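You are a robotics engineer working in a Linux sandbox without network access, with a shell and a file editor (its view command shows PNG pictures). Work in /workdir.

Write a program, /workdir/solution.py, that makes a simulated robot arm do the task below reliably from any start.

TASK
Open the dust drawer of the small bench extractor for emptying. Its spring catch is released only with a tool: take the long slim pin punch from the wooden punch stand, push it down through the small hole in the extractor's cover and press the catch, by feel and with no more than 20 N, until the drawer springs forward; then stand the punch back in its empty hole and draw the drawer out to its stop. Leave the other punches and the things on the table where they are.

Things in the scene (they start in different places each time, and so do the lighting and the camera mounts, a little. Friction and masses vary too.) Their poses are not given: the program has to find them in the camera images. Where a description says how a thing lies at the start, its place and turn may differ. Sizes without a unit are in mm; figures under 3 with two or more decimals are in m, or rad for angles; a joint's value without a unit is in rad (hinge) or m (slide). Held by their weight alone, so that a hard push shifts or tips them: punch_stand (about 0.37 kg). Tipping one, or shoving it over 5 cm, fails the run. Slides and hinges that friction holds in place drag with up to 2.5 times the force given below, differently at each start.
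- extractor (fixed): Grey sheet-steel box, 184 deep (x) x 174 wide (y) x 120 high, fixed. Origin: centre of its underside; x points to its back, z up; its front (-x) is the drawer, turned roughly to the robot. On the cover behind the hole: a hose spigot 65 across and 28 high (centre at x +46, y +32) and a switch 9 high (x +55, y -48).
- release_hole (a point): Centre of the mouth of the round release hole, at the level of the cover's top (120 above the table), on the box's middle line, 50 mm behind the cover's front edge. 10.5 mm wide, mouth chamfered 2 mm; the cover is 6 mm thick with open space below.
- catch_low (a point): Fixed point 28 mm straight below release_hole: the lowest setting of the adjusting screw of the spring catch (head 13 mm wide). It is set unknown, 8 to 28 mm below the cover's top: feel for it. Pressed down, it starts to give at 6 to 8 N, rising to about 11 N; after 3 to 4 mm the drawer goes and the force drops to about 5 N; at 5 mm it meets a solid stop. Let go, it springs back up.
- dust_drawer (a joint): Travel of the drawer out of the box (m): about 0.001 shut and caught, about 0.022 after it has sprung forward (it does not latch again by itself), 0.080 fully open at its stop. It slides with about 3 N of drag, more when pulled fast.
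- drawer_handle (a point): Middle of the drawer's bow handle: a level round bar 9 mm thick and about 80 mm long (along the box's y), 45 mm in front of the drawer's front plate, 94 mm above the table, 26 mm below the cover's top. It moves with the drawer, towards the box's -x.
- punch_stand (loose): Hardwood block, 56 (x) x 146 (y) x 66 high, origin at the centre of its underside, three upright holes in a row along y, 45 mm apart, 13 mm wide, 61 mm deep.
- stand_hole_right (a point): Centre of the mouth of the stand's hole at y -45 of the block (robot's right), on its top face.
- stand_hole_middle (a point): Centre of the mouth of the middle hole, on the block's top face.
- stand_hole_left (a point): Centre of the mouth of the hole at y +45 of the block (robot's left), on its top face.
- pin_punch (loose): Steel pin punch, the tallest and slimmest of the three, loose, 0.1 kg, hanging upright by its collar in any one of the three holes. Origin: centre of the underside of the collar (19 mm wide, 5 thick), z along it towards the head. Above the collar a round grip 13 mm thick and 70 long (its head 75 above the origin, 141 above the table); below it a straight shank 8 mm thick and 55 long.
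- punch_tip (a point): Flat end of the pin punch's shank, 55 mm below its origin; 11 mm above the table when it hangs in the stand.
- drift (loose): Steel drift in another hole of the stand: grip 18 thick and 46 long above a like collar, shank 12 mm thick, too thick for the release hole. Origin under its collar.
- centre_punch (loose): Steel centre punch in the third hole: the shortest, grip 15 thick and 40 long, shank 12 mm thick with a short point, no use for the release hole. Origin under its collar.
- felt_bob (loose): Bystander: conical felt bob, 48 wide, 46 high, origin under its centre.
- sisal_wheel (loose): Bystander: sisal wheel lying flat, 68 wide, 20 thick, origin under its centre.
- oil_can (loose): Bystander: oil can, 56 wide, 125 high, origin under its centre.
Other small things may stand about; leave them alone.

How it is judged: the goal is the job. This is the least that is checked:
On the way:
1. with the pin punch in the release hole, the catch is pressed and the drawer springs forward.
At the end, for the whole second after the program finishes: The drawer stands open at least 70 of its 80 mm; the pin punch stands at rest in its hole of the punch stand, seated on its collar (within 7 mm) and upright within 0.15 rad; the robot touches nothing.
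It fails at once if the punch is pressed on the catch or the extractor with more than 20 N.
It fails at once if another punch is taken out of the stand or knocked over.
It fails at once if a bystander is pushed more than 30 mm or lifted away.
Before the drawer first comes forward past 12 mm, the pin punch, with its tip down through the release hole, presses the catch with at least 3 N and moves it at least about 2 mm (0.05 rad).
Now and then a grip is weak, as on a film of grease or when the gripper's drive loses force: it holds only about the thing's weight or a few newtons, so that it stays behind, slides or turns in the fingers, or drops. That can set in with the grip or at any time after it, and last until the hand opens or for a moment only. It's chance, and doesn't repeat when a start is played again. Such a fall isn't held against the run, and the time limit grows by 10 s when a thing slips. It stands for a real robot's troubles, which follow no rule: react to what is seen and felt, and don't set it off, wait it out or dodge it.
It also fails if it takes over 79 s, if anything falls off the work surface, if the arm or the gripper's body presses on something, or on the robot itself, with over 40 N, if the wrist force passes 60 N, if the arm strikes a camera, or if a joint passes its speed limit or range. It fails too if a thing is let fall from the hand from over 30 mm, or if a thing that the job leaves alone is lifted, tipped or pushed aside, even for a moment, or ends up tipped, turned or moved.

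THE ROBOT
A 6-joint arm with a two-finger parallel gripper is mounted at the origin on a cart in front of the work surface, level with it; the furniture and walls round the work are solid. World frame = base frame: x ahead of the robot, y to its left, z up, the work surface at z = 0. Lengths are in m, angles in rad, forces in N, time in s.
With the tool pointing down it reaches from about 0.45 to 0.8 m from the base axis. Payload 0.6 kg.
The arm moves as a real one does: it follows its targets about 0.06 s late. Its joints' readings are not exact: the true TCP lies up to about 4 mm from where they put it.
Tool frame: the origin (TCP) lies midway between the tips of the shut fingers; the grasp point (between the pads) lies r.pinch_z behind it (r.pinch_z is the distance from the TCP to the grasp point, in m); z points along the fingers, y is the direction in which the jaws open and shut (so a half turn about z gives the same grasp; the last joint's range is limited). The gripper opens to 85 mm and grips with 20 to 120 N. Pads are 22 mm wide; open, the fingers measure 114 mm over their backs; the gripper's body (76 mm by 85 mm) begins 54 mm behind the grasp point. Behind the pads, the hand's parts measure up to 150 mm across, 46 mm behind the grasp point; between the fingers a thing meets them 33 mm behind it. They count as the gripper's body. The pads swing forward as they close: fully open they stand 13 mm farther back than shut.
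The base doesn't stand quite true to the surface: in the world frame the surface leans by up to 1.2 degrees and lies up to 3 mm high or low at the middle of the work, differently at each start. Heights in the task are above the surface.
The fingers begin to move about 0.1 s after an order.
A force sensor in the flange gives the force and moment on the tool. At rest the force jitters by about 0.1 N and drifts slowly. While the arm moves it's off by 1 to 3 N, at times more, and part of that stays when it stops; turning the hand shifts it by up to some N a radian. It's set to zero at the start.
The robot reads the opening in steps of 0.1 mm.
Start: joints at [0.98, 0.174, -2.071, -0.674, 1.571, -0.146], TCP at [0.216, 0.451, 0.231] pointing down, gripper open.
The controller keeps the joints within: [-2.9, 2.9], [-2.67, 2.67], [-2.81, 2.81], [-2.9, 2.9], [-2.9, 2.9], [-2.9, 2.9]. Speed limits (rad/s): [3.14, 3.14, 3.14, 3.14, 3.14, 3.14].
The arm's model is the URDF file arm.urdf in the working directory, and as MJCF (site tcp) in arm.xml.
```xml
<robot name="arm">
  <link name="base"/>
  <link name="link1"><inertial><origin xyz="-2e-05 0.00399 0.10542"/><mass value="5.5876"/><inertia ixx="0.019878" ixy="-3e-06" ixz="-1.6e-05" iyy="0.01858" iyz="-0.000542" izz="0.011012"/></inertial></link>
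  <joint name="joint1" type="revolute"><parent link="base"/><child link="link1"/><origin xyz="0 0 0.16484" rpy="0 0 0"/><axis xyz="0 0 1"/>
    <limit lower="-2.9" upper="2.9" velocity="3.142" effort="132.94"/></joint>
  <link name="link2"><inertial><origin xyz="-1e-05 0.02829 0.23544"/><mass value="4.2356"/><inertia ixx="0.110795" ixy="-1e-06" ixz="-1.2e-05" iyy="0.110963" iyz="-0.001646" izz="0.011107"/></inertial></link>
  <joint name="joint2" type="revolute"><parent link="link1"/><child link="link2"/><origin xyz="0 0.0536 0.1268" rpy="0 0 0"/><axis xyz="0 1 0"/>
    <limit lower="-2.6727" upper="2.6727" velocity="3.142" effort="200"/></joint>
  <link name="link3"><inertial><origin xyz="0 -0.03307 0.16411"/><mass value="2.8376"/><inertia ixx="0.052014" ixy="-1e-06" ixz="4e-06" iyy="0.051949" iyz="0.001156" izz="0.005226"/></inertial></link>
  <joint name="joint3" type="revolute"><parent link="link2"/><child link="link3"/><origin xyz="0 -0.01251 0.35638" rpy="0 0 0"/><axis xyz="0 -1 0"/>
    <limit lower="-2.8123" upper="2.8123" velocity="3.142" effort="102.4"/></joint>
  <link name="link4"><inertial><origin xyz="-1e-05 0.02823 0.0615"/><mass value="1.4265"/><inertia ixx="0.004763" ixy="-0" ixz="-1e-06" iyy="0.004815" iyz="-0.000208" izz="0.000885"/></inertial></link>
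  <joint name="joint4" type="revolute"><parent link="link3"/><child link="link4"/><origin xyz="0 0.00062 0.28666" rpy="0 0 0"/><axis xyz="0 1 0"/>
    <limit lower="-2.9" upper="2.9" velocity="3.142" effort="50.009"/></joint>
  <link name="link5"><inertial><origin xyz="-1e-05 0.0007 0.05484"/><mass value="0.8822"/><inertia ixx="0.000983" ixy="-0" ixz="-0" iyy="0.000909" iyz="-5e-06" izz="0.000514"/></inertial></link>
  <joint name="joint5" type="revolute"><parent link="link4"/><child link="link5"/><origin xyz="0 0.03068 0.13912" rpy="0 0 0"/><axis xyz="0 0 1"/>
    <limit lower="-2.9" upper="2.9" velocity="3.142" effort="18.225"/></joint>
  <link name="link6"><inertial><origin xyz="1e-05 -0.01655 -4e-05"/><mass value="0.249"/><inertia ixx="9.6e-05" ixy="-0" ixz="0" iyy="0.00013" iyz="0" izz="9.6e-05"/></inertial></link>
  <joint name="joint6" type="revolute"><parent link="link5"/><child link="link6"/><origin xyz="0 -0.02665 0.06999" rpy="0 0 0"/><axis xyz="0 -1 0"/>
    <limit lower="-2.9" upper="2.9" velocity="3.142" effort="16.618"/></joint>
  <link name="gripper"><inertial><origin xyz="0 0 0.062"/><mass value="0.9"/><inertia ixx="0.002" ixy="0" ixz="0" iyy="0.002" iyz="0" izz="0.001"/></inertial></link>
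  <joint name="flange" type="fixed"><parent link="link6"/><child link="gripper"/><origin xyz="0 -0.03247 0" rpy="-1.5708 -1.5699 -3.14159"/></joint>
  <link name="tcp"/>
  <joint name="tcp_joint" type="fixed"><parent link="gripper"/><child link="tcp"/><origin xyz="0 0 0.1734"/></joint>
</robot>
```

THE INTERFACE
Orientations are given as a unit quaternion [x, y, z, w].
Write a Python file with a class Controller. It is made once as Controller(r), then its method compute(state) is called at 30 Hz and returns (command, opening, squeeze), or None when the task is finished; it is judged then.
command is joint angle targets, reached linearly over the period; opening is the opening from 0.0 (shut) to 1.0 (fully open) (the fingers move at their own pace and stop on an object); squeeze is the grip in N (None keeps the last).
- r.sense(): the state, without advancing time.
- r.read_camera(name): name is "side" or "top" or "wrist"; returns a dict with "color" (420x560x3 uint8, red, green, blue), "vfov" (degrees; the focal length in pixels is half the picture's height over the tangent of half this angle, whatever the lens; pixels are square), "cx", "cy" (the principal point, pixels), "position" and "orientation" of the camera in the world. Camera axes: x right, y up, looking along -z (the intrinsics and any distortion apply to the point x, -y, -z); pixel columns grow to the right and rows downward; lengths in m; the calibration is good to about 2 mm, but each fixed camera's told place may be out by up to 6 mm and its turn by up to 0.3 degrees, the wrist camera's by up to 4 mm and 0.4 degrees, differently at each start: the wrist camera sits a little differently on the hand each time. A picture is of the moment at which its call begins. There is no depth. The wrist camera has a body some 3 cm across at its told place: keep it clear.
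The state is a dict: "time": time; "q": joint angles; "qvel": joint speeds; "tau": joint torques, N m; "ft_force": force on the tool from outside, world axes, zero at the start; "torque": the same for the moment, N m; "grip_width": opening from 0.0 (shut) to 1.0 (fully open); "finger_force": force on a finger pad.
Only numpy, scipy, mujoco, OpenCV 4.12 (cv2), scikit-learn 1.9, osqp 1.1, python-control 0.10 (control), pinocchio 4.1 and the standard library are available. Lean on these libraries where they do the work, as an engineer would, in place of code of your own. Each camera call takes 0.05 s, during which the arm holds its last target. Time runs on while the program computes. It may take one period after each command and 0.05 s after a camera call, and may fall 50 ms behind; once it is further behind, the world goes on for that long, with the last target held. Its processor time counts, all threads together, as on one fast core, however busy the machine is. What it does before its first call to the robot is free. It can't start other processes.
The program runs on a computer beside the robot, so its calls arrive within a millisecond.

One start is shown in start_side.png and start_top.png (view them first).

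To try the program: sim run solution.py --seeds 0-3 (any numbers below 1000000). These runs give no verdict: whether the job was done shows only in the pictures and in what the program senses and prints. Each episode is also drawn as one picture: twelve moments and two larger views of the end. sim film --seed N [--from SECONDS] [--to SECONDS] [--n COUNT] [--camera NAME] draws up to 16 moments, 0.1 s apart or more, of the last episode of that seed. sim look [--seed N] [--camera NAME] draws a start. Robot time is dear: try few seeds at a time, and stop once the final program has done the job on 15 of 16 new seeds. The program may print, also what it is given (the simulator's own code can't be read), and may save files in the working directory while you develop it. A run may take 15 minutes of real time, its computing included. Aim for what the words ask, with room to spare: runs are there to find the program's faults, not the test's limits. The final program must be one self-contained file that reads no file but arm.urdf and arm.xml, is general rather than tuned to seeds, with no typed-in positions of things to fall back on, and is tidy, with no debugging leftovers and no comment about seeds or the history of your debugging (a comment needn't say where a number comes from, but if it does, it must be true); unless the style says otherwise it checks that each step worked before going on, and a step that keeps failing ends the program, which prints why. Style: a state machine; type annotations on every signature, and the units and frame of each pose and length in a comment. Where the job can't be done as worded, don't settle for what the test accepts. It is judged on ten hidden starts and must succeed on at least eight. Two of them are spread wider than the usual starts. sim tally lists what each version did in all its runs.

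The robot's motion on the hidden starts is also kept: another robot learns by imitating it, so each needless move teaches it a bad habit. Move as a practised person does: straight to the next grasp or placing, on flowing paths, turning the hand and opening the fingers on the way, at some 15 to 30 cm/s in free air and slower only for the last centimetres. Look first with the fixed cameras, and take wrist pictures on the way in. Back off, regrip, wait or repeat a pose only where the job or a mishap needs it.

View /workdir/start_side.png

View /workdir/start_top.png

```bash
cd /workdir; ls -la; cat arm.xml; sim --help; nproc; python -V
```

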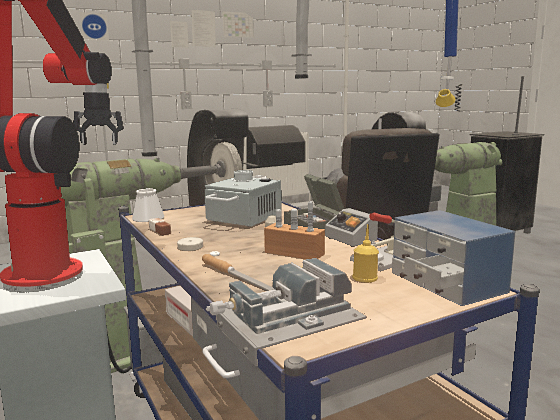

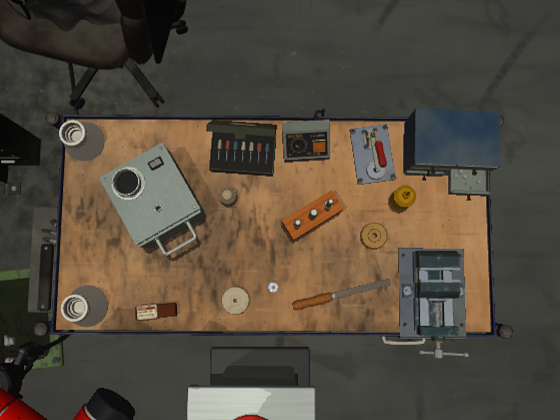

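```text
total 720
drwxr-xr-x  3 agent agent   4096 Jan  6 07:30 .
drwxr-xr-x 23 root  root    4096 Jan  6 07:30 ..
-rw-r--r--  1 agent agent   3061 Jan  1  1970 arm.urdf
-rw-r--r--  1 agent agent   2100 Jan  1  1970 arm.xml
drwxr-xr-x  2 agent agent   4096 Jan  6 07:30 pics
-rw-r--r--  1 agent agent 424158 Jan  1  1970 start_side.png
-rw-r--r--  1 agent agent 287475 Jan  1  1970 start_top.png
<mujoco model="arm">
  <compiler angle="radian" eulerseq="XYZ"/>
  <worldbody>
    <body name="link1" pos="0 0 0.16484" euler="0 0 0">
      <joint name="joint1" axis="0 0 1" range="-2.9 2.9" armature="1.93"/>
      <inertial pos="-2e-05 0.00399 0.10542" mass="5.5876" fullinertia="0.019878 0.01858 0.011012 -3e-06 -1.6e-05 -0.000542"/>
      <body name="link2" pos="0 0.0536 0.1268" euler="0 0 0">
        <joint name="joint2" axis="0 1 0" range="-2.6727 2.6727" armature="3.21"/>
        <inertial pos="-1e-05 0.02829 0.23544" mass="4.2356" fullinertia="0.110795 0.110963 0.011107 -1e-06 -1.2e-05 -0.001646"/>
        <body name="link3" pos="0 -0.01251 0.35638" euler="0 0 0">
          <joint name="joint3" axis="0 -1 0" range="-2.8123 2.8123" armature="1.12"/>
          <inertial pos="0 -0.03307 0.16411" mass="2.8376" fullinertia="0.052014 0.051949 0.005226 -1e-06 4e-06 0.001156"/>
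          <body name="link4" pos="0 0.00062 0.28666" euler="0 0 0">
            <joint name="joint4" axis="0 1 0" range="-2.9 2.9" armature="0.336"/>
            <inertial pos="-1e-05 0.02823 0.0615" mass="1.4265" fullinertia="0.004763 0.004815 0.000885 -0 -1e-06 -0.000208"/>
            <body name="link5" pos="0 0.03068 0.13912" euler="0 0 0">
              <joint name="joint5" axis="0 0 1" range="-2.9 2.9" armature="0.106"/>
              <inertial pos="-1e-05 0.0007 0.05484" mass="0.8822" fullinertia="0.000983 0.000909 0.000514 -0 -0 -5e-06"/>
              <body name="link6" pos="0 -0.02665 0.06999" euler="0 0 0">
                <joint name="joint6" axis="0 -1 0" range="-2.9 2.9" armature="0.0956"/>
                <inertial pos="1e-05 -0.01655 -4e-05" mass="0.249" fullinertia="9.6e-05 0.00013 9.6e-05 -0 0 0"/>
                <body name="gripper" pos="0 -0.03247 0" euler="-1.5708 -1.5699 -3.14159">
                  <inertial pos="0 0 0.062" mass="0.9" diaginertia="0.002 0.002 0.001"/>
                  <site name="tcp" pos="0 0 0.1734"/>
                </body>
              </body>
            </body>
          </body>
        </body>
      </body>
    </body>
  </worldbody>
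</mujoco>usage: sim [-h] {run,look,film,tally} ...

positional arguments:
  {run,look,film,tally}

options:
  -h, --help            show this help message and exit
4
Python 3.13.15
```

```bash
cd /workdir; for c in run look film tally; do sim $c --help; done; ls pics; sim tally
```

```text
usage: sim run [-h] [--seeds SEEDS] [--film] program

positional arguments:
  program

options:
  -h, --help     show this help message and exit
  --seeds SEEDS
  --film
usage: sim look [-h] [--seed SEED] [--camera CAMERA]

options:
  -h, --help       show this help message and exit
  --seed SEED
  --camera CAMERA
usage: sim film [-h] [--seed SEED] [--from START] [--to STOP] [--n N]
                [--camera CAMERA]

options:
  -h, --help       show this help message and exit
  --seed SEED
  --from START
  --to STOP
  --n N
  --camera CAMERA
usage: sim tally [-h] [program]

positional arguments:
  program

options:
  -h, --help  show this help message and exit
no runs yet
```

```bash
cd /workdir; mkdir -p dev data; cat > dev/cap.py <<'E'
import pickle, os, glob, numpy as np
class Controller:
    def __init__(s, r):
        s.r=r
        d={n:r.read_camera(n) for n in ("top","side","wrist")}
        d['state']=r.sense(); d['pinch']=r.pinch_z
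        k=len(glob.glob('data/start_*.pkl'))
        pickle.dump(d,open(f'data/start_{k:02d}.pkl','wb'))
        print(k,[a for a in dir(r) if a[0]!='_'],r.pinch_z)
        if k==0: print(d['state'])
        for n in ("top","side","wrist"): print(n,{a:b for a,b in d[n].items() if a!='color'})
    def compute(s,st): return None
E
time sim run dev/cap.py --seeds 0-1; ls data pics
```

```text
seed 0: ran (1.45 s)
  peaks (forces smoothed over 0.04 s; joint_speed as a share of its limit): {'wrist_N': 0.05, 'joint_speed': 0.0}
  printed:
    0 ['MotionError', 'pinch_z', 'read_camera', 'sense'] 0.0187
    {'time': 0.15, 'q': array([ 0.97974732,  0.17370802, -2.07084602, -0.66865688,  1.57081989,
           -0.1462004 ]), 'qvel': array([-2.08044918e-03, -7.62199817e-04, -1.61222366e-03,  9.01419855e-05,
           -1.09156967e-03, -2.88943317e-04]), 'tau': array([-1.38131208e-01, -2.44812746e+01,  1.73797321e+01, -4.57852349e+00,
           -2.56611940e-03,  3.25824006e-03]), 'ft_force': array([ 0.01336147,  0.12027274, -0.11303763]), 'torque': array([-0.00094079,  0.00806149, -0.01109227]), 'finger_force': 0.0, 'grip_width': 0.9999531615925058}
    top {'vfov': 40.73115578275857, 'cx': 282.70214197237743, 'cy': 209.15661514962693, 'position': array([ 0.43053813, -0.06178473,  1.46799272]), 'orientation': array([ 0.0416131 , -0.0349394 , -0.70530175,  0.70682178])}
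    side {'vfov': 45.92476518124993, 'cx': 281.4022084315716, 'cy': 202.66546501626118, 'position': array([-0.05500435, -1.20190433,  0.37316335]), 'orientation': array([ 0.61195251, -0.14747875, -0.20424212,  0.74969947])}
    wrist {'vfov': 64.38834924198645, 'cx': 274.39671628525053, 'cy': 212.93407857472167, 'position': array([0.24960702, 0.52607561, 0.37254509]), 'orientation': array([-0.16188902,  0.03698152, -0.217717  ,  0.96178148])}
seed 1: ran (1.45 s)
  peaks (forces smoothed over 0.04 s; joint_speed as a share of its limit): {'wrist_N': 0.04, 'joint_speed': 0.0}
  printed:
    1 ['MotionError', 'pinch_z', 'read_camera', 'sense'] 0.0187
    top {'vfov': 40.73115578275857, 'cx': 282.70214197237743, 'cy': 209.15661514962693, 'position': array([ 0.4540119 , -0.05453358,  1.46263915]), 'orientation': array([-0.02191973,  0.02659741,  0.71335448, -0.69995535])}
    side {'vfov': 45.92476518124993, 'cx': 281.4022084315716, 'cy': 202.66546501626118, 'position': array([-0.03072529, -1.19223849,  0.41720998]), 'orientation': array([ 0.5925159 , -0.14110597, -0.20328914,  0.76660781])}
    wrist {'vfov': 64.38834924198645, 'cx': 274.39671628525053, 'cy': 212.93407857472167, 'position': array([0.24813309, 0.52398724, 0.36771605]), 'orientation': array([-0.16623518,  0.03866029, -0.21738235,  0.96104951])}
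2 run
data:
start_00.pkl
start_01.pkl

pics:

real	0m8.603s
user	0m0.031s
sys	0m0.010s
```

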